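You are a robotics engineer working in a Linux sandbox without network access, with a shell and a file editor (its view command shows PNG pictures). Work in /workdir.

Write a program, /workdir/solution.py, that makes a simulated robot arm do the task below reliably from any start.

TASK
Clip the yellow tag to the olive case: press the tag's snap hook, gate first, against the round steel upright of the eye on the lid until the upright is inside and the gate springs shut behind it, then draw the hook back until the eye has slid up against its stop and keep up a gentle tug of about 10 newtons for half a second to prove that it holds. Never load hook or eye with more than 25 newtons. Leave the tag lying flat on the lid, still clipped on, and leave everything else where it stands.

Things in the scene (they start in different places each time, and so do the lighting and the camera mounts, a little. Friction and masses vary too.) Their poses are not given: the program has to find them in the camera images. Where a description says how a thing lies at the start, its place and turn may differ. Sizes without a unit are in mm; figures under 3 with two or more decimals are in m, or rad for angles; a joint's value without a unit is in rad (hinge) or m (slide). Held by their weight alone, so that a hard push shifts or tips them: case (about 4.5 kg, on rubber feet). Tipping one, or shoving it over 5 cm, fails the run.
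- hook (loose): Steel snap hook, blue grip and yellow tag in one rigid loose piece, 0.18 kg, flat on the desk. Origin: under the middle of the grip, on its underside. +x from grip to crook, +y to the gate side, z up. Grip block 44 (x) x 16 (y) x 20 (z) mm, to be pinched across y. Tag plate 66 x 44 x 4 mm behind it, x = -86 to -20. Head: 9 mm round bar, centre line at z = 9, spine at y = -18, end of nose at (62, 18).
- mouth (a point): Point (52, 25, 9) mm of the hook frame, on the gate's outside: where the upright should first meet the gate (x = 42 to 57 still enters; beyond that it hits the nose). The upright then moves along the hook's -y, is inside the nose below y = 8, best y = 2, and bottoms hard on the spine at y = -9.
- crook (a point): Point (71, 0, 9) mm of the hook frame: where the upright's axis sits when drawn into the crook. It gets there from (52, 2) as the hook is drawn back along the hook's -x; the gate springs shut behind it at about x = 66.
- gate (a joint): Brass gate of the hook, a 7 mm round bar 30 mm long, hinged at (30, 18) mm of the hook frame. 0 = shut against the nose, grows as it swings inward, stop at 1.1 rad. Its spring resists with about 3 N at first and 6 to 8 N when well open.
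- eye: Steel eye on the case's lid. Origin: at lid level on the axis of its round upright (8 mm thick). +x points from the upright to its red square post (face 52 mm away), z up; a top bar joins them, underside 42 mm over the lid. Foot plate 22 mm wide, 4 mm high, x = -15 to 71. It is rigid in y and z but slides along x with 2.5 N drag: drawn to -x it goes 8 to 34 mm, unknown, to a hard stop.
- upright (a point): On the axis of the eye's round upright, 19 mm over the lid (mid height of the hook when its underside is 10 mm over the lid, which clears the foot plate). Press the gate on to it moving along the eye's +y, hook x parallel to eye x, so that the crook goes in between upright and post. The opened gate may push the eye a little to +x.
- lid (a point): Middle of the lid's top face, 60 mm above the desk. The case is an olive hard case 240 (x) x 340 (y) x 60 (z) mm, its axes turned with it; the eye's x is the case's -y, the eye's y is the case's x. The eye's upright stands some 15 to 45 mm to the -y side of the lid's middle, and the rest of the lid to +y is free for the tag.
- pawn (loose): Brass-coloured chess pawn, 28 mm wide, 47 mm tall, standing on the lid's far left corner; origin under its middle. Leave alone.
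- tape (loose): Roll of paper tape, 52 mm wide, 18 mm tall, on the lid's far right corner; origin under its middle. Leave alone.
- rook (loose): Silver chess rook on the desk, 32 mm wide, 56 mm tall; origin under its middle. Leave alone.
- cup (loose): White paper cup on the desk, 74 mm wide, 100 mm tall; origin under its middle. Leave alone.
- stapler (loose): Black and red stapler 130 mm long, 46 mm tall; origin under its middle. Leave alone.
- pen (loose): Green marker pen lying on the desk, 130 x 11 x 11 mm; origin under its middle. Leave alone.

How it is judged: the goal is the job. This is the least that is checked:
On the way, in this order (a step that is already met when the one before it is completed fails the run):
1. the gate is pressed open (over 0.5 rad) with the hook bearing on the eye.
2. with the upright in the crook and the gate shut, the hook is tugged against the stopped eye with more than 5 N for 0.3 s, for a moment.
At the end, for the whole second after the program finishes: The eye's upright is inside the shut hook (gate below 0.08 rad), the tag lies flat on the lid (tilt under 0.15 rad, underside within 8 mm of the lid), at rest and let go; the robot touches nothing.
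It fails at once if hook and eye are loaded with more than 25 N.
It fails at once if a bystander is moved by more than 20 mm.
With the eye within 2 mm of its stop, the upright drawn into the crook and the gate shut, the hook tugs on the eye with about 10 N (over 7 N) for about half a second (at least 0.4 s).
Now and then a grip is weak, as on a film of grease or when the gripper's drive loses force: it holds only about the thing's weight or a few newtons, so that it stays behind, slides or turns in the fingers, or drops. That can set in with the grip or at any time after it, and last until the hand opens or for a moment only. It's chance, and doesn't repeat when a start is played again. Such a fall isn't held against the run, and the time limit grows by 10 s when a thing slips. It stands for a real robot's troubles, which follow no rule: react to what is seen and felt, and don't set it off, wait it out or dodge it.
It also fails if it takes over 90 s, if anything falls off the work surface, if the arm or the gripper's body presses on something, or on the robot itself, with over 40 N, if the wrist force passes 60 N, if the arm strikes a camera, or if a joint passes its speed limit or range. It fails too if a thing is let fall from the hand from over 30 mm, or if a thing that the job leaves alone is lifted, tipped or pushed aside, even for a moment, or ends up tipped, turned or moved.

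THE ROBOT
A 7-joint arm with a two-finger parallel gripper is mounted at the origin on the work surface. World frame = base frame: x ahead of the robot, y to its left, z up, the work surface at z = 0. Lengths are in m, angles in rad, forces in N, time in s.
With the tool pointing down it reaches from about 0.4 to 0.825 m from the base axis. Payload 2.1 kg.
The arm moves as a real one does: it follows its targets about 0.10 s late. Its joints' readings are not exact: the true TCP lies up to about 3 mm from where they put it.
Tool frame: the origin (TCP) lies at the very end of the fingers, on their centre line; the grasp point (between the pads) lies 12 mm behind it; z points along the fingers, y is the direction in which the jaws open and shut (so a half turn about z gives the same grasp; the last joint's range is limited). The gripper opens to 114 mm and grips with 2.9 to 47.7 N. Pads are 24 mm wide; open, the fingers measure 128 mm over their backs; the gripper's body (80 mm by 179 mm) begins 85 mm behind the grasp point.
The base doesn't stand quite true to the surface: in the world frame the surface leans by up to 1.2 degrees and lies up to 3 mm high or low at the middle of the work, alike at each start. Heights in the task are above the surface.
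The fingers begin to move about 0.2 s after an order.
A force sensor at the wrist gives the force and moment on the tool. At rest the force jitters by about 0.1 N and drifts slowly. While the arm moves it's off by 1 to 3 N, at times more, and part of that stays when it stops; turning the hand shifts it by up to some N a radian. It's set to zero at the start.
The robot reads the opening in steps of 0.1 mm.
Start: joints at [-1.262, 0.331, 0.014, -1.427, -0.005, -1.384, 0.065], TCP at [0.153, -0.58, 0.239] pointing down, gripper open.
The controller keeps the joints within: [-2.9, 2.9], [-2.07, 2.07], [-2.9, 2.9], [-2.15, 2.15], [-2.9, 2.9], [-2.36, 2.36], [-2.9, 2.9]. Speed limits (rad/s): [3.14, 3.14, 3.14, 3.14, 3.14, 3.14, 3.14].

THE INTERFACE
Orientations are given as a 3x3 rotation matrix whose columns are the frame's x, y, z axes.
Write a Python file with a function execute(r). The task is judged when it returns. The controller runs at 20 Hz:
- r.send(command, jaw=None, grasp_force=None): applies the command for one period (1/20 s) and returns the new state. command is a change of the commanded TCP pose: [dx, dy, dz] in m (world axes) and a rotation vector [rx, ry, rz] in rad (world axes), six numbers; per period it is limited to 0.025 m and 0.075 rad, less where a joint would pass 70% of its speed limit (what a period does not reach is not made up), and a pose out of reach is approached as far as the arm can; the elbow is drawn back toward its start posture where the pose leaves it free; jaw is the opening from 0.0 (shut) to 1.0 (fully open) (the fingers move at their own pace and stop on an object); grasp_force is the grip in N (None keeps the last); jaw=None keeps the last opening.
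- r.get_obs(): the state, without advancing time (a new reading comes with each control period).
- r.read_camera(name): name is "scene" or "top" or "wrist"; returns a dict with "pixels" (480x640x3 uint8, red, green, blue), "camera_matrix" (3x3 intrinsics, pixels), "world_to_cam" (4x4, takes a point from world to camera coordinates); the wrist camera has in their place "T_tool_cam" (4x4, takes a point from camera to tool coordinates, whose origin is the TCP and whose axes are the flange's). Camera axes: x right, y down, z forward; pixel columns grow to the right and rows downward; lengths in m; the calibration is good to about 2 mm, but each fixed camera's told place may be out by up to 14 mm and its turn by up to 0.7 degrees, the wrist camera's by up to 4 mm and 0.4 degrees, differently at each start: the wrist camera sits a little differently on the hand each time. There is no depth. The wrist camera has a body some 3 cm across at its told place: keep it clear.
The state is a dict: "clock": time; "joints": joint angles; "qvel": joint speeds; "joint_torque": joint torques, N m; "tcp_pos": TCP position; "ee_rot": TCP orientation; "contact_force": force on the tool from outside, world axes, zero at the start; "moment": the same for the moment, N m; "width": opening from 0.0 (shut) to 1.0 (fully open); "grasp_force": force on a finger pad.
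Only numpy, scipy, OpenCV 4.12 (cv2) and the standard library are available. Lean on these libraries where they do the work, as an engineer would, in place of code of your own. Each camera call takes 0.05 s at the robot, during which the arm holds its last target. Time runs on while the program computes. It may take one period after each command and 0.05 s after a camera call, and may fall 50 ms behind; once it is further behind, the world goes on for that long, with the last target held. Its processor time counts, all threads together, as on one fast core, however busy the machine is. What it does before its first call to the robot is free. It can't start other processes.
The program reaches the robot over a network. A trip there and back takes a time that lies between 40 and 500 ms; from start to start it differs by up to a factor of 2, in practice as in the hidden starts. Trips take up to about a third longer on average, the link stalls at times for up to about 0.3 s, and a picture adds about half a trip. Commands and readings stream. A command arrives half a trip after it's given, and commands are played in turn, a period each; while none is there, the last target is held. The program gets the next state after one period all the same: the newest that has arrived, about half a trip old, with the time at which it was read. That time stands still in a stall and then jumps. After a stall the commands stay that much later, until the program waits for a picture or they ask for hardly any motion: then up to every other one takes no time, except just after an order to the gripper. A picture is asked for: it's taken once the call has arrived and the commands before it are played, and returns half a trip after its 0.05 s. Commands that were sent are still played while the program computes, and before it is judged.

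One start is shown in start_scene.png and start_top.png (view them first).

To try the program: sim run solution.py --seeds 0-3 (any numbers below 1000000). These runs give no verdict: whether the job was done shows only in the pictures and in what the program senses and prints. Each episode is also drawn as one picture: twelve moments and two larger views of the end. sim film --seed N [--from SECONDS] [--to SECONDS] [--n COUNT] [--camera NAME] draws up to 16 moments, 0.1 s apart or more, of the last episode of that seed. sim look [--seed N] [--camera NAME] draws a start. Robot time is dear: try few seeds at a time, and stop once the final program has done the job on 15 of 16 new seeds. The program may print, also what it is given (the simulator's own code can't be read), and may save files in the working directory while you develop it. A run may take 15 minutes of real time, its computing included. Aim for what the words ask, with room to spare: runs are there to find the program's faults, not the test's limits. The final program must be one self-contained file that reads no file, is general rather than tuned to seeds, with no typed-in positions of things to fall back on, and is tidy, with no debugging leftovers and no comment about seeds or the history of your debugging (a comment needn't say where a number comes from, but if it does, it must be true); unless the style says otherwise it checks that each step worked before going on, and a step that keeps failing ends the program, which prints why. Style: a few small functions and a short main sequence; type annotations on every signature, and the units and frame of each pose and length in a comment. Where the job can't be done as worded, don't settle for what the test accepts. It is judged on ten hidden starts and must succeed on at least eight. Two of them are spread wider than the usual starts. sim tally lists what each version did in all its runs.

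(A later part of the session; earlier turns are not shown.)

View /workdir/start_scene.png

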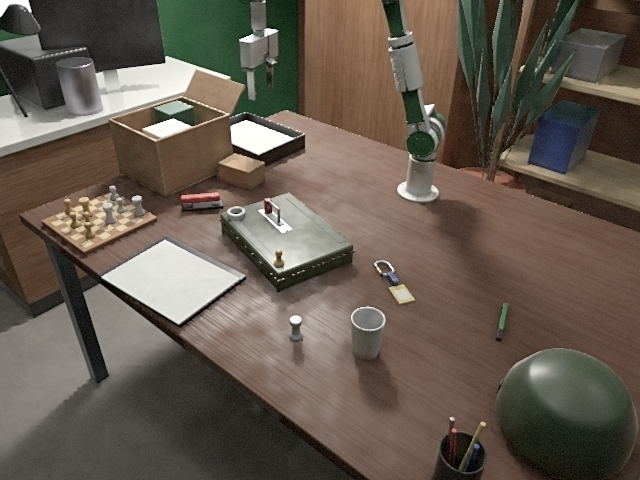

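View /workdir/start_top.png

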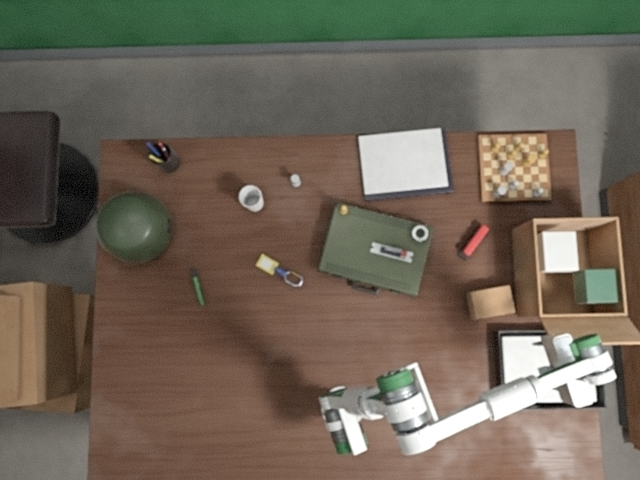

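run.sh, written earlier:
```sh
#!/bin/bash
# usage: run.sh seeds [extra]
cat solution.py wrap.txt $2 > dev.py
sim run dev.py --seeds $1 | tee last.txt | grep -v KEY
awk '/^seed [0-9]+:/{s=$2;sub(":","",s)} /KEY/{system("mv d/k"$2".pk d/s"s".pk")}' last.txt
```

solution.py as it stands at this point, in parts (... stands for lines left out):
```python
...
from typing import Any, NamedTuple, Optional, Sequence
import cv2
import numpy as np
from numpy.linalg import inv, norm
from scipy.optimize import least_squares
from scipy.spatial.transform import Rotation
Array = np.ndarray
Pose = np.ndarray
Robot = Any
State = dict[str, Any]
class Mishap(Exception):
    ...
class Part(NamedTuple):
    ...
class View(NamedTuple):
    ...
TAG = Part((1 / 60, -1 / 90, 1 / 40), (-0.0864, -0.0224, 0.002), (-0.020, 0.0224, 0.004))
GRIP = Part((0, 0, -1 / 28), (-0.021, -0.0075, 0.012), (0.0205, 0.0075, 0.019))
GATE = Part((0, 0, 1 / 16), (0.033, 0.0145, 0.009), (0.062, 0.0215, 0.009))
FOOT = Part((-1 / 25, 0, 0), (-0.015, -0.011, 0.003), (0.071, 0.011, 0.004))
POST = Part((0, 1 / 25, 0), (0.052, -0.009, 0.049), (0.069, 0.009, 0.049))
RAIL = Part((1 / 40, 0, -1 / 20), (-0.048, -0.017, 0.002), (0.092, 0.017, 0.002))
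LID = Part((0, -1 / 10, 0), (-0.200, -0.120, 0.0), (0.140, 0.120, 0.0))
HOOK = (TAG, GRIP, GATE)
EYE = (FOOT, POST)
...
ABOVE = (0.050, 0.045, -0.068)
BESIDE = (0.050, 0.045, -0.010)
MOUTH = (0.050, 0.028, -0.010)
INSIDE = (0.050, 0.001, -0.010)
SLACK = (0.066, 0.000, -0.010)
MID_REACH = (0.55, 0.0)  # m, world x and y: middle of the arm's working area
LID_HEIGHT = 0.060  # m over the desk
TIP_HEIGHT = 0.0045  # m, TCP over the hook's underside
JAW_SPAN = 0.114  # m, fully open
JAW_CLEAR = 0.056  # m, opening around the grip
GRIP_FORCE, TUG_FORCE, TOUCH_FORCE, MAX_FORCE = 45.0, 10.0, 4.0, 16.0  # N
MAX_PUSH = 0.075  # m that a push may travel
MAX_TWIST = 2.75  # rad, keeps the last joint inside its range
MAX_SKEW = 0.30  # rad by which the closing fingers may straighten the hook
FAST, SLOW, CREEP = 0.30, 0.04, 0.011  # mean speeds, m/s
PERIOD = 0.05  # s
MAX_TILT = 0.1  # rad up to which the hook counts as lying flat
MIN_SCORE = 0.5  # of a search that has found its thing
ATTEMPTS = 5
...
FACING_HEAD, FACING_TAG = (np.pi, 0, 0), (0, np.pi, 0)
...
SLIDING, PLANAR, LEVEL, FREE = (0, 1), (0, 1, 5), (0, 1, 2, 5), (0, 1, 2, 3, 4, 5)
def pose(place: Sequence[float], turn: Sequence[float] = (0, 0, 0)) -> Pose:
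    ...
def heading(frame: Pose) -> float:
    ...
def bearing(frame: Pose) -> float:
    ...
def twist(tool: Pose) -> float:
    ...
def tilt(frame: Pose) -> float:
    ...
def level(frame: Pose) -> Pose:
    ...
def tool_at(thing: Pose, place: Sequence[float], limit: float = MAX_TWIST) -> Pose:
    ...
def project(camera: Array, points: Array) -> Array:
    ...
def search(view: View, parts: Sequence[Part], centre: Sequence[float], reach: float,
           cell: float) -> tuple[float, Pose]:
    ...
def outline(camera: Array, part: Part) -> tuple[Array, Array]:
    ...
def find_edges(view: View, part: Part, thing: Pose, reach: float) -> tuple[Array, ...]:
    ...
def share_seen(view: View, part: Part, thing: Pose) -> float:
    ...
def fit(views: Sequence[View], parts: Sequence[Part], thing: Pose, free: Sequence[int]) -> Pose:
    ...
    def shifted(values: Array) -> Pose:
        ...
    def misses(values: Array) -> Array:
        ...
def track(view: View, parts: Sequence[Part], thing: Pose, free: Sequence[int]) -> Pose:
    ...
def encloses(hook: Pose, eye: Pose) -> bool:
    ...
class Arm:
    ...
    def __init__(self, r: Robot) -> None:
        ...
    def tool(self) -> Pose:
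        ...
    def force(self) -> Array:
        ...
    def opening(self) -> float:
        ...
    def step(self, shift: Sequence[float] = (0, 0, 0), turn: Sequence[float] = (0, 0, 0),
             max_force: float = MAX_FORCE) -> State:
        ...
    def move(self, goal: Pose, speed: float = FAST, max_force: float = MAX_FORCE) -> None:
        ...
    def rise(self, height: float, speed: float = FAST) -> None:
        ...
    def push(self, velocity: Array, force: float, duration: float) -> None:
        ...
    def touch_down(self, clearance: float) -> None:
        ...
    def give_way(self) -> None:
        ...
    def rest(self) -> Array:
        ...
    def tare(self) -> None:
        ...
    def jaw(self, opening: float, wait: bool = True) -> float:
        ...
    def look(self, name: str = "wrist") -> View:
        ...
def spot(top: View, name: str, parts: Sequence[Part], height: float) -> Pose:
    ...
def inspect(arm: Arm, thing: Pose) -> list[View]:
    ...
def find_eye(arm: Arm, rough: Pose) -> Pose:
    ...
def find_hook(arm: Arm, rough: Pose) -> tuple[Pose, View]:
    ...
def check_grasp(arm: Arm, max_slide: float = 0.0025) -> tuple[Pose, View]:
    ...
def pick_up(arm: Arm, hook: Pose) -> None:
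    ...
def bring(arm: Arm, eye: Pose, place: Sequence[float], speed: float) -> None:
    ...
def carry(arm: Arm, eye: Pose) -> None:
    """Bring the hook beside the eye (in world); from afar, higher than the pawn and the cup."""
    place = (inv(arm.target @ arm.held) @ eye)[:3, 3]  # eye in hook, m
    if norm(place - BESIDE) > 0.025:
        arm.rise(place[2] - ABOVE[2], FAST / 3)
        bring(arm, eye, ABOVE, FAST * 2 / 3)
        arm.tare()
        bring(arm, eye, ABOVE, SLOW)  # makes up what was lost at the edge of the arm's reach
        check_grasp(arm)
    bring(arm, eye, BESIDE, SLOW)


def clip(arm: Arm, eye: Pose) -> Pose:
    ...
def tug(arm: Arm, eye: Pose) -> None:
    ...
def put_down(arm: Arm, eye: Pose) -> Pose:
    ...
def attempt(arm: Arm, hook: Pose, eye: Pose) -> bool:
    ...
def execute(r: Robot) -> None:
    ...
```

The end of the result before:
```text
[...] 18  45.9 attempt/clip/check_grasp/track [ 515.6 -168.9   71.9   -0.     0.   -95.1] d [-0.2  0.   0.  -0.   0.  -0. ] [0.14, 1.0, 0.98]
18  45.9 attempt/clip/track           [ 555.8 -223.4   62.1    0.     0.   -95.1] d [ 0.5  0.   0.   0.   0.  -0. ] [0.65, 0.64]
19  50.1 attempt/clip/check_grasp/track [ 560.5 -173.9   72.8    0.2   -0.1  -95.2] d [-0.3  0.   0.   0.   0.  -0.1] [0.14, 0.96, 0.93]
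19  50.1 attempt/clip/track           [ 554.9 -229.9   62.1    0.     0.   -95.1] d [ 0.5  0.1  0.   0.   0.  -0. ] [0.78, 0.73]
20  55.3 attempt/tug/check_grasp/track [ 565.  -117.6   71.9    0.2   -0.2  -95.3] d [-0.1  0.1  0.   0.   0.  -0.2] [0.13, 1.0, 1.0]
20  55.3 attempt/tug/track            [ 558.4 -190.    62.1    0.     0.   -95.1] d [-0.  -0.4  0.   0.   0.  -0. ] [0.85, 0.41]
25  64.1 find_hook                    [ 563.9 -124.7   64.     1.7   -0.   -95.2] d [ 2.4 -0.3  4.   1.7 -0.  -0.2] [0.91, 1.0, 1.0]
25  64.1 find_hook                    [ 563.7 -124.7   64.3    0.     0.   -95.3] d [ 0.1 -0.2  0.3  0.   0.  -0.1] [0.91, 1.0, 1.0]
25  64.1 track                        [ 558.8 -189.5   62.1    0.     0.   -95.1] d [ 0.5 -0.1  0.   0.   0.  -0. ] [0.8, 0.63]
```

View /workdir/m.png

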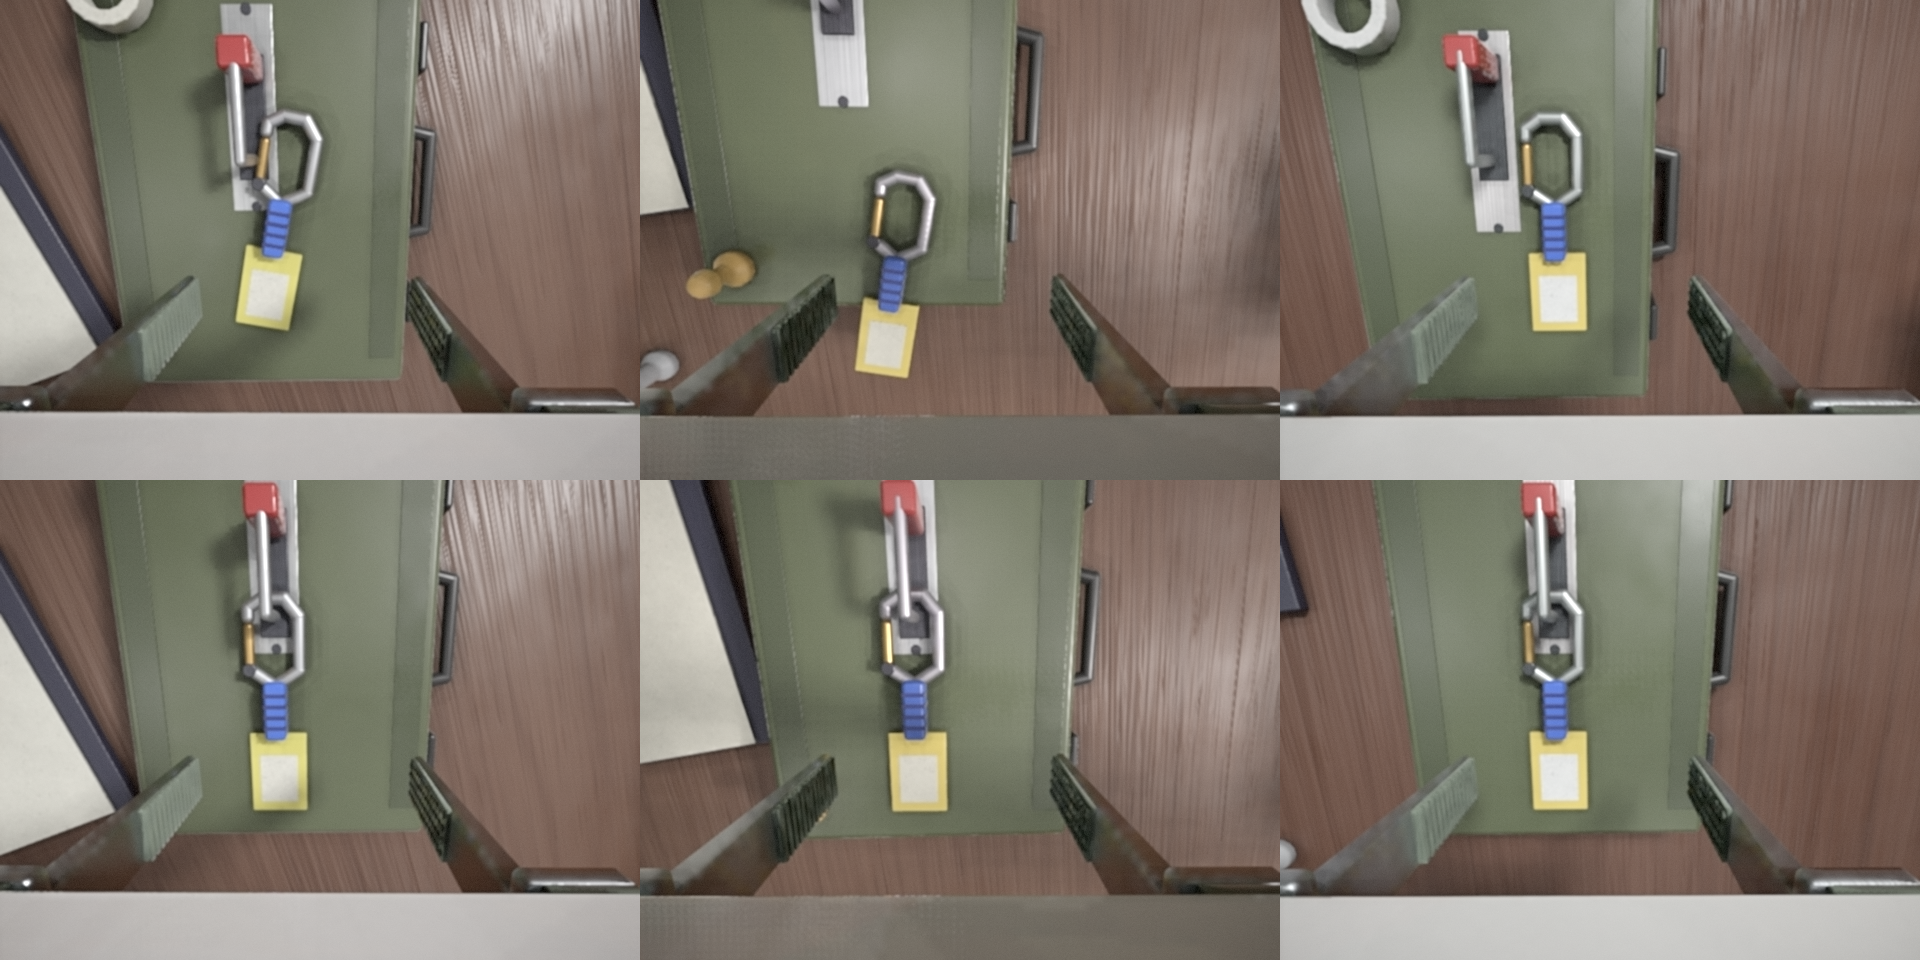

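```bash
cd /workdir; sed -i 's/norm(place - BESIDE) > 0.025/norm(place - BESIDE) > 0.035/' solution.py; sed -i 's/x>-0.315/x>-0.345/' i5.txt; ./run.sh 6 i5.txt; python3 an.py "summ(6);fits(6)
L,D,F=load(6);ids=sorted({f[0] for f in F if f[6]=='find_hook'});cv2.imwrite('m.png',np.hstack([D[i]['pixels'] for i in (ids[1],min(ids[1]+1,len(D)-1),-1)])[...,::-1])"; cat solution.py
```

View /workdir/m.png

```text
seed 6: ran (66.28 s, 2.49 s of it while the program computed)
  peaks (forces smoothed over 0.04 s; joint_speed as a share of its limit): {'wrist_N': 10.2, 'joint_speed': 0.45}
  printed:
    Putting the hook down to grasp it anew: the hook turned in the fingers or dropped out.
    Done: the tag is clipped on, tested and lying flat on the lid.
seed 6 drawn, picture: /workdir/pics/film_22_6.png
1 run
s6 T64 eye [ 556. -223.   62.  -95.] hook [524. 423.   2. -85.] q7 2.33 q4 -1.82 press 7.0 tug 10.0 >7 1.00 >9 0.60 land 7.7 pick 8.5 zres -0.1 slip 0.6/0.005 end [65.5  1.  -1.8  0.2] slid -34
 5   7.9 find_eye                     [ 556.  -222.9   62.2    0.     0.   -95.1] d [ 1.6  1.4  2.2  0.   0.  -0.1] [0.93, 0.95]
10  14.1 find_hook                    [523.8 423.4   2.2   0.9  -0.4 -85.2] d [-0.1 -1.2  2.2  0.9 -0.4 -0.2] [0.91, 1.0, 1.0]
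10  14.1 find_hook                    [523.8 423.5   1.8   0.    0.  -85.2] d [-0.1 -0.1 -0.4  0.   0.  -0. ] [0.91, 1.0, 1.0]
11  21.8 attempt/pick_up              [523.3 423.9  -0.6  -0.    0.  -84.8] d [-0.5 -0.2 -0.   0.   0.   0.3] [0.14, 1.0, 1.0]
12  22.8 attempt/pick_up/check_grasp/track [523.3 424.    9.1  -0.   -0.  -84.9] d [-0. -0. -0.  0.  0. -0.] [0.14, 1.0, 1.0]
16  32.6 find_hook                    [ 535.7  -12.8   62.6    2.6    0.8 -126.1] d [ 2.6  0.7  2.6  2.6  0.8 -1.1] [0.91, 1.0, 1.0]
16  32.6 find_hook                    [ 535.3  -12.9   63.5    0.     0.  -126.2] d [ 0.3 -0.2  0.9  0.   0.  -0.1] [0.92, 1.0, 1.0]
17  39.6 attempt/pick_up              [ 535.2  -12.7   61.    -0.    -0.  -126. ] d [-0.1 -0.3  0.   0.   0.   0.2] [0.14, 1.0, 1.0]
18  40.5 attempt/pick_up/check_grasp/track [ 534.8  -12.6   70.9   -0.    -0.  -126. ] d [0. 0. 0. 0. 0. 0.] [0.13, 1.0, 1.0]
19  43.8 attempt/carry/check_grasp/track [ 515.6 -168.6  130.1   -0.    -0.   -95.1] d [-0.6  0.  -0.   0.   0.  -0. ] [0.14, 0.99, 0.98]
20  46.0 attempt/clip/check_grasp/track [ 515.7 -168.6   72.2   -0.    -0.   -95.1] d [-0.5 -0.   0.   0.   0.  -0. ] [0.14, 1.0, 1.0]
20  46.0 attempt/clip/track           [ 555.9 -223.3   62.2    0.     0.   -95.1] d [ 0.4  0.   0.   0.   0.  -0. ] [0.69, 0.64]
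22  50.5 attempt/clip/check_grasp/track [ 560.1 -173.2   72.7    0.1   -0.   -95.3] d [-0.6  0.   0.   0.   0.  -0.2] [0.14, 0.98, 0.95]
22  50.5 attempt/clip/track           [ 555.2 -230.2   62.2    0.     0.   -95.1] d [ 0.9  0.1  0.   0.   0.  -0. ] [0.78, 0.67]
23  55.8 attempt/tug/check_grasp/track [ 565.4 -117.7   72.2    0.2   -0.2  -95.4] d [-0.4  0.1 -0.   0.   0.  -0.3] [0.13, 1.0, 0.98]
23  55.8 attempt/tug/track            [ 558.4 -190.1   62.2    0.     0.   -95.1] d [-0.2 -0.4  0.   0.   0.  -0. ] [0.87, 0.38]
28  64.5 find_hook                    [ 564.  -124.1   63.6    1.9    0.1  -95.1] d [ 1.8 -0.3  3.6  1.9  0.1 -0.1] [0.91, 1.0, 1.0]
28  64.5 find_hook                    [ 563.8 -124.2   64.1    0.     0.   -95.3] d [ 0.1 -0.2  0.4  0.   0.  -0.1] [0.91, 1.0, 1.0]
28  64.5 track                        [ 558.8 -189.5   62.2    0.     0.   -95.1] d [ 0.4 -0.1  0.   0.   0.  -0. ] [0.81, 0.58]
"""Clip the tag's snap hook to the eye on the case, tug it, and lay it on the lid.

Units are m, rad, N and s unless a comment says px. A Pose is a 4x4 matrix that takes
points from a thing's own frame (as in the task's description) to the frame named with it.
"""
from typing import Any, NamedTuple, Optional, Sequence

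import cv2
import numpy as np
from numpy.linalg import inv, norm
from scipy.optimize import least_squares
from scipy.spatial.transform import Rotation

Array = np.ndarray
Pose = np.ndarray
Robot = Any
State = dict[str, Any]


class Mishap(Exception):
    """A step did not work; the message says why."""


class Part(NamedTuple):
    """A box of one colour on a thing."""
    tint: Sequence[float]  # weights on L, a, b that put the part about 1 above its surroundings
    low: Sequence[float]  # opposite corners, m, thing's frame
    high: Sequence[float]


class View(NamedTuple):
    lab: Array  # picture in CIE Lab
    camera: Array  # 3x4, world (m) to picture (px)
    tool: Pose  # tool in world when it was taken


TAG = Part((1 / 60, -1 / 90, 1 / 40), (-0.0864, -0.0224, 0.002), (-0.020, 0.0224, 0.004))
GRIP = Part((0, 0, -1 / 28), (-0.021, -0.0075, 0.012), (0.0205, 0.0075, 0.019))
GATE = Part((0, 0, 1 / 16), (0.033, 0.0145, 0.009), (0.062, 0.0215, 0.009))
FOOT = Part((-1 / 25, 0, 0), (-0.015, -0.011, 0.003), (0.071, 0.011, 0.004))
POST = Part((0, 1 / 25, 0), (0.052, -0.009, 0.049), (0.069, 0.009, 0.049))
RAIL = Part((1 / 40, 0, -1 / 20), (-0.048, -0.017, 0.002), (0.092, 0.017, 0.002))
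LID = Part((0, -1 / 10, 0), (-0.200, -0.120, 0.0), (0.140, 0.120, 0.0))
HOOK = (TAG, GRIP, GATE)
EYE = (FOOT, POST)

# Places of the eye's origin in the hook frame, m; -z is the hook's height over the lid.
ABOVE = (0.050, 0.045, -0.068)
BESIDE = (0.050, 0.045, -0.010)
MOUTH = (0.050, 0.028, -0.010)
INSIDE = (0.050, 0.001, -0.010)
SLACK = (0.066, 0.000, -0.010)

MID_REACH = (0.55, 0.0)  # m, world x and y: middle of the arm's working area
LID_HEIGHT = 0.060  # m over the desk
TIP_HEIGHT = 0.0045  # m, TCP over the hook's underside
JAW_SPAN = 0.114  # m, fully open
JAW_CLEAR = 0.056  # m, opening around the grip
GRIP_FORCE, TUG_FORCE, TOUCH_FORCE, MAX_FORCE = 45.0, 10.0, 4.0, 16.0  # N
MAX_PUSH = 0.075  # m that a push may travel
MAX_TWIST = 2.75  # rad, keeps the last joint inside its range
MAX_SKEW = 0.30  # rad by which the closing fingers may straighten the hook
FAST, SLOW, CREEP = 0.30, 0.04, 0.011  # mean speeds, m/s
PERIOD = 0.05  # s
MAX_TILT = 0.1  # rad up to which the hook counts as lying flat
MIN_SCORE = 0.5  # of a search that has found its thing
ATTEMPTS = 5

# Half turns between tool and hook (rotation vectors), named by the end that the camera is over.
FACING_HEAD, FACING_TAG = (np.pi, 0, 0), (0, np.pi, 0)

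# Freedoms of a fit, as indices into (x, y, z, roll, pitch, yaw) of the thing's frame.
SLIDING, PLANAR, LEVEL, FREE = (0, 1), (0, 1, 5), (0, 1, 2, 5), (0, 1, 2, 3, 4, 5)


# ---------------------------------------------------------------- geometry

def pose(place: Sequence[float], turn: Sequence[float] = (0, 0, 0)) -> Pose:
    """Pose from a place (m) and a rotation vector (rad), both in the parent frame."""
    out = np.eye(4)
    out[:3, :3], out[:3, 3] = Rotation.from_rotvec(turn).as_matrix(), place
    return out


def heading(frame: Pose) -> float:
    """Angle of the frame's x axis about the parent's z."""
    return np.arctan2(frame[1, 0], frame[0, 0])


def bearing(frame: Pose) -> float:
    """Angle at which a frame (in world) lies as seen from the robot's base."""
    return np.arctan2(frame[1, 3], frame[0, 3])


def twist(tool: Pose) -> float:
    """Approximate angle of the last joint for a downward tool pose (in world)."""
    return (bearing(tool) - heading(tool) + np.pi) % (2 * np.pi) - np.pi


def tilt(frame: Pose) -> float:
    """Angle between the frame's z axis and the parent's."""
    return np.arccos(np.clip(frame[2, 2], -1, 1))


def level(frame: Pose) -> Pose:
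    """The frame (in world) with its tilt taken out."""
    return pose(frame[:3, 3], (0, 0, heading(frame)))


def tool_at(thing: Pose, place: Sequence[float], limit: float = MAX_TWIST) -> Pose:
    """Tool in world, pointing down at a place (m, thing's frame) of a thing (in world).

    The camera is on the thing's +x side, a little askew if the twist would pass its limit,
    and on the other side if that is not enough.
    """
    if abs(twist(thing)) > MAX_TWIST + MAX_SKEW:
        return thing @ pose(place, FACING_TAG)
    skew = twist(thing) - np.clip(twist(thing), -limit, limit)
    return thing @ pose(place, (0, 0, skew)) @ pose((0, 0, 0), FACING_HEAD)


# ---------------------------------------------------------------- vision

def project(camera: Array, points: Array) -> Array:
    """Pixels of points (m, in the frame that the 3x4 camera matrix takes)."""
    rays = points @ camera[:, :3].T + camera[:, 3]
    return rays[:, :2] / rays[:, 2:]


def search(view: View, parts: Sequence[Part], centre: Sequence[float], reach: float,
           cell: float) -> tuple[float, Pose]:
    """Score (up to 1) and level pose in world at which the parts stand out best.

    Tries every turn on a grid of `cell` m within `reach` m of `centre` (m, world).
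    """
    size = 2 * round(reach / cell) + 1
    images = [view.lab @ np.float32(part.tint) for part in parts]
    best, thing = 0.0, pose(centre)
    for yaw in np.radians(np.arange(-180, 180, 5)):
        grid = pose(centre, (0, 0, yaw)) @ pose((-reach, -reach, 0))  # grid's corner in world
        score = np.ones((size, size), np.float32)
        for part, image in zip(parts, images):
            x, y, _ = np.add(part.low, part.high) / 2
            plane = [[cell, 0, x], [0, cell, y], [0, 0, part.high[2]], [0, 0, 1]]
            flat = cv2.warpPerspective(image, view.camera @ grid @ plane, (size, size),
                                       flags=cv2.INTER_LINEAR | cv2.WARP_INVERSE_MAP,
                                       borderMode=cv2.BORDER_REPLICATE)
            inner = 2 * (np.subtract(part.high, part.low)[:2] / (2 * cell)).astype(int) + 1
            rim_share = float(1 - inner.prod() / (inner + 4).prod())
            contrast = (cv2.blur(flat, inner) - cv2.blur(flat, inner + 4)) / rim_share
            score *= np.maximum(np.tanh(2 * contrast), 0.05)
        _, top, _, (col, row) = cv2.minMaxLoc(score)
        if top > best:
            best, thing = top, grid @ pose((col * cell, row * cell, 0))
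    return best ** (1 / len(parts)), thing


def outline(camera: Array, part: Part) -> tuple[Array, Array]:
    """Points (m, thing's frame) on the part's silhouette and their outward picture normals."""
    corners = np.array(np.meshgrid(*zip(part.low, part.high))).reshape(3, -1).T
    pixels = project(camera, corners)
    hull = cv2.convexHull(np.float32(pixels), returnPoints=False).ravel()
    points, normals = [], []
    for a, b in zip(hull, np.roll(hull, -1)):
        du, dv = pixels[b] - pixels[a]
        length = np.hypot(du, dv)  # px
        for share in np.linspace(0.1, 0.9, int(np.clip(length / 2.5, 1, 60))):
            points.append(corners[a] + (corners[b] - corners[a]) * share)
            normals.append((dv / length, -du / length))
    return np.reshape(points, (-1, 3)), np.reshape(normals, (-1, 2))


def find_edges(view: View, part: Part, thing: Pose, reach: float) -> tuple[Array, ...]:
    """Look for a part's edge within `reach` px of where the thing (in world) puts it.

    Returns the outline's points and normals, the pixels found, and which were found at all.
    """
    points, normals = outline(view.camera @ thing, part)
    pixels = project(view.camera @ thing, points)
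    offsets = np.arange(-reach - 1.5, reach + 1.6, 0.25)  # px
    lines = np.float32(pixels[:, None] + offsets[:, None] * normals[:, None])
    profiles = cv2.remap(view.lab, lines, None, cv2.INTER_CUBIC,
                         borderMode=cv2.BORDER_REPLICATE) @ part.tint
    drop = profiles[:, :-12] - profiles[:, 12:]  # across 3 px
    peak = drop.argmax(axis=1)
    seen = (drop.max(axis=1) > 0.25) & (peak > 0) & (peak < drop.shape[1] - 1)
    return points, normals, pixels + offsets[peak + 6, None] * normals, seen


def share_seen(view: View, part: Part, thing: Pose) -> float:
    """Share of a part's outline that shows where the thing (in world) puts it."""
    return find_edges(view, part, thing, 3)[3].mean()


def fit(views: Sequence[View], parts: Sequence[Part], thing: Pose, free: Sequence[int]) -> Pose:
    """Refine a thing's pose in world until its parts' outlines lie on the pictures' edges."""
    def shifted(values: Array) -> Pose:
        change = np.zeros(6)  # mm and fiftieths of a rad, thing's frame
        change[list(free)] = values
        return thing @ pose(change[:3] / 1000, change[3:] / 50)

    def misses(values: Array) -> Array:
        trial = shifted(values)
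        return np.concatenate([((project(camera @ trial, points) - found) * normals).sum(1)[seen]
                               for camera, (points, normals, found, seen) in edges])

    for reach in (12, 7, 4, 3):  # px
        edges = [(v.camera, find_edges(v, part, thing, reach)) for v in views for part in parts]
        start = np.zeros(len(free))
        if misses(start).size > 20:
            thing = shifted(least_squares(misses, start, loss="cauchy", f_scale=reach / 4,
                                          ftol=1e-4).x)
    return thing


def track(view: View, parts: Sequence[Part], thing: Pose, free: Sequence[int]) -> Pose:
    """A thing's pose in world after it may have slid along its own x from the given one."""
    thing = fit([view], parts, thing, (1,))  # sideways first: the long edges show at any x
    slid = max((thing @ pose((x, 0, 0)) for x in np.arange(-0.06, 0.04, 0.002)),
               key=lambda trial: sum(share_seen(view, part, trial) for part in parts))
    return fit([view], parts, slid, free)


def encloses(hook: Pose, eye: Pose) -> bool:
    """Whether the eye's upright stands within the hook's head; both poses in world."""
    x, y, _ = (inv(hook) @ eye)[:3, 3]  # m, hook frame
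    return 0.028 < x < 0.077 and abs(y) < 0.014


# ---------------------------------------------------------------- the arm

class Arm:
    """The robot, with its commanded pose and what it holds. Every period is guarded."""

    def __init__(self, r: Robot) -> None:
        self.r = r
        self.target = self.tool()  # commanded tool pose in world
        self.zero = np.zeros(3)  # force reading when nothing is touched, world axes
        self.held = np.eye(4)  # hook in tool, as last grasped
        self.width: Optional[float] = None  # opening (m) that a good grasp must keep

    def tool(self) -> Pose:
        """Tool in world, as last read."""
        state = self.r.get_obs()
        return pose(state["tcp_pos"], Rotation.from_matrix(state["ee_rot"]).as_rotvec())

    def force(self) -> Array:
        """Force on the tool, world axes, as last read."""
        return self.r.get_obs()["contact_force"] - self.zero

    def opening(self) -> float:
        """Gap between the fingers, m, as last read."""
        return self.r.get_obs()["width"] * JAW_SPAN

    def step(self, shift: Sequence[float] = (0, 0, 0), turn: Sequence[float] = (0, 0, 0),
             max_force: float = MAX_FORCE) -> State:
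        """Command a shift (m) and a turn (rad), world axes; hold still while the link stalls."""
        self.target = pose(self.target[:3, 3] + shift, turn) @ pose(-self.target[:3, 3]) @ self.target
        clock = self.r.get_obs()["clock"]
        state = self.r.send(np.r_[shift, turn])
        while state["clock"] == clock:
            state = self.r.send(np.zeros(6))
        if self.width and abs(self.opening() - self.width) > 0.001:
            raise Mishap("the hook turned in the fingers or dropped out")
        if norm(self.force()) > max_force:
            raise Mishap("something blocked the hand")
        return state

    def move(self, goal: Pose, speed: float = FAST, max_force: float = MAX_FORCE) -> None:
        """Lead the tool straight to a goal (in world), turning the way the last joint allows."""
        start = self.target
        shift = goal[:3, 3] - start[:3, 3]  # m, world
        swing = np.array([0, 0, bearing(goal) - twist(goal) - bearing(start) + twist(start)])
        lean = Rotation.from_matrix((pose((0, 0, 0), -swing) @ goal @ inv(start))[:3, :3]).as_rotvec()
        duration = max(norm(shift) / speed, 2.4 * np.sqrt(norm(shift)), norm(swing + lean) / 0.9)
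        path = (1 - np.cos(np.linspace(0, np.pi, int(duration / PERIOD) + 3))) / 2
        for done, share in zip(path, np.diff(path)):
            turn = swing + Rotation.from_rotvec(swing * done).apply(lean)
            self.step(shift * share, turn * share, max_force)

    def rise(self, height: float, speed: float = FAST) -> None:
        """Move `height` m along the world's z; a move upward may start under load."""
        self.move(pose((0, 0, height)) @ self.target, speed, MAX_FORCE * (2 if height > 0 else 1))

    def push(self, velocity: Array, force: float, duration: float) -> None:
        """Advance (m/s, world), slowing as the force builds up, until it has been kept up."""
        start, since = self.target[:3, 3], np.inf
        state = self.step()
        for _ in range(round(15 / PERIOD)):
            share = -self.force() @ velocity / (norm(velocity) * force)
            if share > 0.85:
                since = min(since, state["clock"])
            elif share < 0.75:
                since = np.inf
            if state["clock"] - since >= duration:
                return
            if norm(state["tcp_pos"] - start) > MAX_PUSH:
                break
            state = self.step(velocity * (1 - share) * PERIOD)
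        raise Mishap(f"a force of {force:.0f} N did not build up")

    def touch_down(self, clearance: float) -> None:
        """Feel for the surface below, then stand `clearance` m over it."""
        self.push(np.array([0, 0, -0.006]), TOUCH_FORCE, 0.0)
        self.rise(self.tool()[2, 3] + clearance - self.target[2, 3])
        self.rest()

    def give_way(self) -> None:
        """Take the load off a blocked hand by commanding the pose at which it stands."""
        self.move(self.tool(), SLOW, np.inf)

    def rest(self) -> Array:
        """Wait until the tool stands still; returns the force reading (world axes)."""
        states = [self.step() for _ in range(6)]
        while len(states) < 30 and norm(states[-1]["tcp_pos"] - states[-3]["tcp_pos"]) > 0.0004:
            states.append(self.step())
        return np.mean([state["contact_force"] for state in states[-3:]], axis=0)

    def tare(self) -> None:
        """In free air: zero the force, and write off any motion that the arm did not make."""
        self.zero = self.rest()
        miss = inv(self.target) @ self.tool()  # tool in its target
        if norm(miss[:3, 3]) > 0.003 or abs(heading(miss)) > 0.02:
            self.target = self.tool()

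    def jaw(self, opening: float, wait: bool = True) -> float:
        """Order an opening (m); returns the one read (m), once the fingers rest if `wait`."""
        widths = [self.r.send(np.zeros(6), jaw=opening / JAW_SPAN, grasp_force=GRIP_FORCE)["width"]]
        while wait and len(widths) < 60 and (len(widths) < 14 or np.ptp(widths[-4:]) > 0.0015):
            widths.append(self.step(max_force=np.inf)["width"])
        return widths[-1] * JAW_SPAN

    def look(self, name: str = "wrist") -> View:
        """Come to rest and take a picture, again if the tool swayed meanwhile."""
        self.rest()
        for _ in range(6):
            before, shot, tool = self.tool(), self.r.read_camera(name), self.tool()
            if norm(tool[:3, 3] - before[:3, 3]) < 0.0005:
                break
        to_camera = inv(tool @ shot["T_tool_cam"]) if name == "wrist" else shot["world_to_cam"]
        lab = cv2.cvtColor(np.float32(shot["pixels"]) / 255, cv2.COLOR_RGB2Lab)
        return View(lab, shot["camera_matrix"] @ to_camera[:3], tool)


# ---------------------------------------------------------------- the job

def spot(top: View, name: str, parts: Sequence[Part], height: float) -> Pose:
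    """Rough pose in world of a thing lying `height` m over the desk, from the top view."""
    score, thing = search(top, parts, (*MID_REACH, height), 0.65, 0.004)
    if score < MIN_SCORE:
        raise Mishap(f"the top camera does not show the {name}")
    return thing


def inspect(arm: Arm, thing: Pose) -> list[View]:
    """Two close wrist views, side by side, of a thing at a rough pose (in world)."""
    arm.jaw(JAW_SPAN, wait=False)
    over = tool_at(level(thing), (0, 0, 0.12), MAX_TWIST - 0.25)  # tool in world
    views = []
    for side in (-0.055, 0.025):  # m along the tool's y
        arm.move(over @ pose((-0.02, side, 0)))
        views.append(arm.look())
    return views


def find_eye(arm: Arm, rough: Pose) -> Pose:
    """Leave the start and measure the eye in world, given its rough pose (in world)."""
    arm.tare()
    arm.rise(0.06)
    arm.move(tool_at(rough, (0.0, 0.03, 0.20)))
    views = inspect(arm, rough)
    eye = fit(views, EYE, search(views[-1], EYE + (RAIL,), rough[:3, 3], 0.08, 0.002)[1], LEVEL)
    if min(share_seen(views[-1], part, eye) for part in EYE) < 0.4:
        raise Mishap("the eye is not to be seen")
    return eye


def find_hook(arm: Arm, rough: Pose) -> tuple[Pose, View]:
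    """Hook in world and a view of it; looks around a rough pose (in world), then everywhere."""
    for _ in range(3):
        views = inspect(arm, rough)
        score, rough = max((search(views[-1], HOOK, (*rough[:2, 3], height), 0.14, 0.002)
                            for height in (0, LID_HEIGHT / 2, LID_HEIGHT)), key=lambda hit: hit[0])
        hook = fit(views, HOOK, rough, FREE)
        tag, grip, gate = ([share_seen(view, part, hook) for view in views] for part in HOOK)
        if min(*tag, max(grip), max(gate)) > 0.5:
            return (hook if tilt(hook) > MAX_TILT else fit(views, HOOK, level(hook), LEVEL)), views[-1]
        if score < MIN_SCORE:
            rough = spot(arm.look("top"), "hook", HOOK, LID_HEIGHT / 2)
    raise Mishap("the hook is not to be seen lying grip up with its gate shut")


def check_grasp(arm: Arm, max_slide: float = 0.0025) -> tuple[Pose, View]:
    """Held hook in world and a view of it; it must hang free, unturned and slid at most so many m."""
    view = arm.look()
    hook = track(view, HOOK, view.tool @ arm.held, PLANAR)
    slip = inv(view.tool @ arm.held) @ hook  # hook in hook as grasped; pitching shows as yaw
    if norm(slip[:3, 3]) > max_slide or abs(heading(slip)) > 0.013 or arm.force()[2] > TOUCH_FORCE:
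        raise Mishap("the hook slipped in the fingers")
    return hook, view


def pick_up(arm: Arm, hook: Pose) -> None:
    """Pinch the grip of the hook (in world), see how it has settled, and lift it just clear."""
    arm.jaw(JAW_CLEAR, wait=False)
    arm.move(tool_at(hook, (0, 0, 0.09)))
    arm.move(tool_at(hook, (0, 0, 0.025)))
    arm.tare()
    if tilt(hook) > MAX_TILT:  # propped up on something: no surface to feel for
        arm.move(tool_at(hook, (0, 0, TIP_HEIGHT)), CREEP)
    else:
        arm.move(tool_at(hook, (0, 0, 0.007)), SLOW)
        arm.touch_down(TIP_HEIGHT)
    width = arm.jaw(0.0)
    if not 0.013 < width < 0.018:
        raise Mishap("the fingers did not close on the grip")
    view = arm.look()
    before = inv(view.tool) @ hook  # hook in tool; the fingers have since centred and squared it
    squared = pose((before[0, 3], 0, TIP_HEIGHT), FACING_HEAD if before[0, 0] > 0 else FACING_TAG)
    arm.held, arm.width = inv(view.tool) @ fit([view], HOOK, view.tool @ squared, PLANAR), width
    arm.rise(0.010, SLOW)
    check_grasp(arm)


def bring(arm: Arm, eye: Pose, place: Sequence[float], speed: float) -> None:
    """Move the held hook, parallel to the eye (in world), until that is at a place (m, hook frame)."""
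    arm.move(eye @ inv(arm.held @ pose(place)), speed)


def carry(arm: Arm, eye: Pose) -> None:
    """Bring the hook beside the eye (in world); from afar, higher than the pawn and the cup."""
    place = (inv(arm.target @ arm.held) @ eye)[:3, 3]  # eye in hook, m
    if norm(place - BESIDE) > 0.035:
        arm.rise(place[2] - ABOVE[2], FAST / 3)
        bring(arm, eye, ABOVE, FAST * 2 / 3)
        arm.tare()
        bring(arm, eye, ABOVE, SLOW)  # makes up what was lost at the edge of the arm's reach
        check_grasp(arm)
    bring(arm, eye, BESIDE, SLOW)


def clip(arm: Arm, eye: Pose) -> Pose:
    """Press the gate on to the upright of the eye (in world); returns the eye's new pose."""
    eye = track(check_grasp(arm)[1], EYE, eye, SLIDING)
    arm.tare()
    bring(arm, eye, MOUTH, SLOW)
    bring(arm, eye, INSIDE, CREEP)
    hook, view = check_grasp(arm, 0.007)  # in world
    eye = track(view, EYE, eye, SLIDING)
    if not encloses(hook, eye):
        raise Mishap("the upright did not get past the gate")
    return eye


def tug(arm: Arm, eye: Pose) -> None:
    """Draw the hook back until the eye (in world) stops, keep up the tug, then give slack."""
    bring(arm, eye, SLACK, 2 * CREEP)
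    arm.push(-0.024 * eye[:3, 0], TUG_FORCE, 0.4)  # the arm's lag makes up the half second
    arm.move(pose(0.005 * eye[:3, 0]) @ arm.tool(), SLOW)
    hook, view = check_grasp(arm, 0.007)  # in world
    eye = track(view, EYE, eye, SLIDING)
    if not encloses(hook, eye) or share_seen(view, GATE, hook) < 0.5:
        raise Mishap("the gate is not shut behind the upright")
    bring(arm, eye, SLACK, CREEP)


def put_down(arm: Arm, eye: Pose) -> Pose:
    """Land what is still held on the lid (that of the eye, in world) or the desk, and let go.

    Returns the rough pose in world at which to look for the hook.
    """
    arm.width = None
    if norm(arm.force()) > TOUCH_FORCE:
        arm.give_way()
    try:
        arm.rest()
        if 0.003 < arm.opening() < JAW_CLEAR - 0.005:
            x, y, z = (inv(eye) @ arm.target)[:3, 3]  # TCP in eye, m
            gap = z if abs(x) < 0.30 and abs(y) < 0.20 else z + LID_HEIGHT  # m
            arm.rise(min(TIP_HEIGHT + 0.008 - gap, 0), SLOW)
            arm.touch_down(0.001)
    except Mishap as why:
        print(f"While landing the hook: {why}.")
        arm.give_way()
    hook = arm.target @ arm.held  # in world
    arm.jaw(arm.opening() + 0.006)  # only a little at first: fingertips jam if dragged on a surface
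    arm.rise(0.010, SLOW)
    arm.jaw(JAW_CLEAR, wait=False)
    arm.rise(0.07)
    return pose((*hook[:2, 3], LID_HEIGHT / 2), (0, 0, heading(hook)))


def attempt(arm: Arm, hook: Pose, eye: Pose) -> bool:
    """As much of the job as one grasp allows, from these poses in world; True if all of it."""
    try:
        pick_up(arm, hook)
        if not encloses(hook, eye):
            carry(arm, eye)
            if arm.held[0, 0] < 0:
                raise Mishap("the only grasp in reach hides the gate from the camera")
            eye = clip(arm, eye)
        tug(arm, eye)
        return True
    except Mishap as why:
        print(f"Putting the hook down to grasp it anew: {why}.")
        return False


def execute(r: Robot) -> None:
    """Do the job, or print why not. All poses here are in world."""
    arm = Arm(r)
    try:
        top = arm.look("top")
        eye = eye_at_start = find_eye(arm, spot(top, "eye", EYE + (RAIL, LID), LID_HEIGHT))
        hook, _ = find_hook(arm, spot(top, "hook", HOOK, 0.0))
        for _ in range(ATTEMPTS):
            tugged = attempt(arm, hook, eye)
            hook, view = find_hook(arm, put_down(arm, eye))
            if norm(hook[:3, 3] - eye[:3, 3]) < 0.13:
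                eye = track(view, EYE, eye_at_start, SLIDING)
            if tugged and encloses(hook, eye) and tilt(hook) < MAX_TILT:
                print("Done: the tag is clipped on, tested and lying flat on the lid.")
                return
        raise Mishap(f"the tag is not clipped on and tested after {ATTEMPTS} grasps")
    except Mishap as why:
        print(f"Giving up: {why}.")
```

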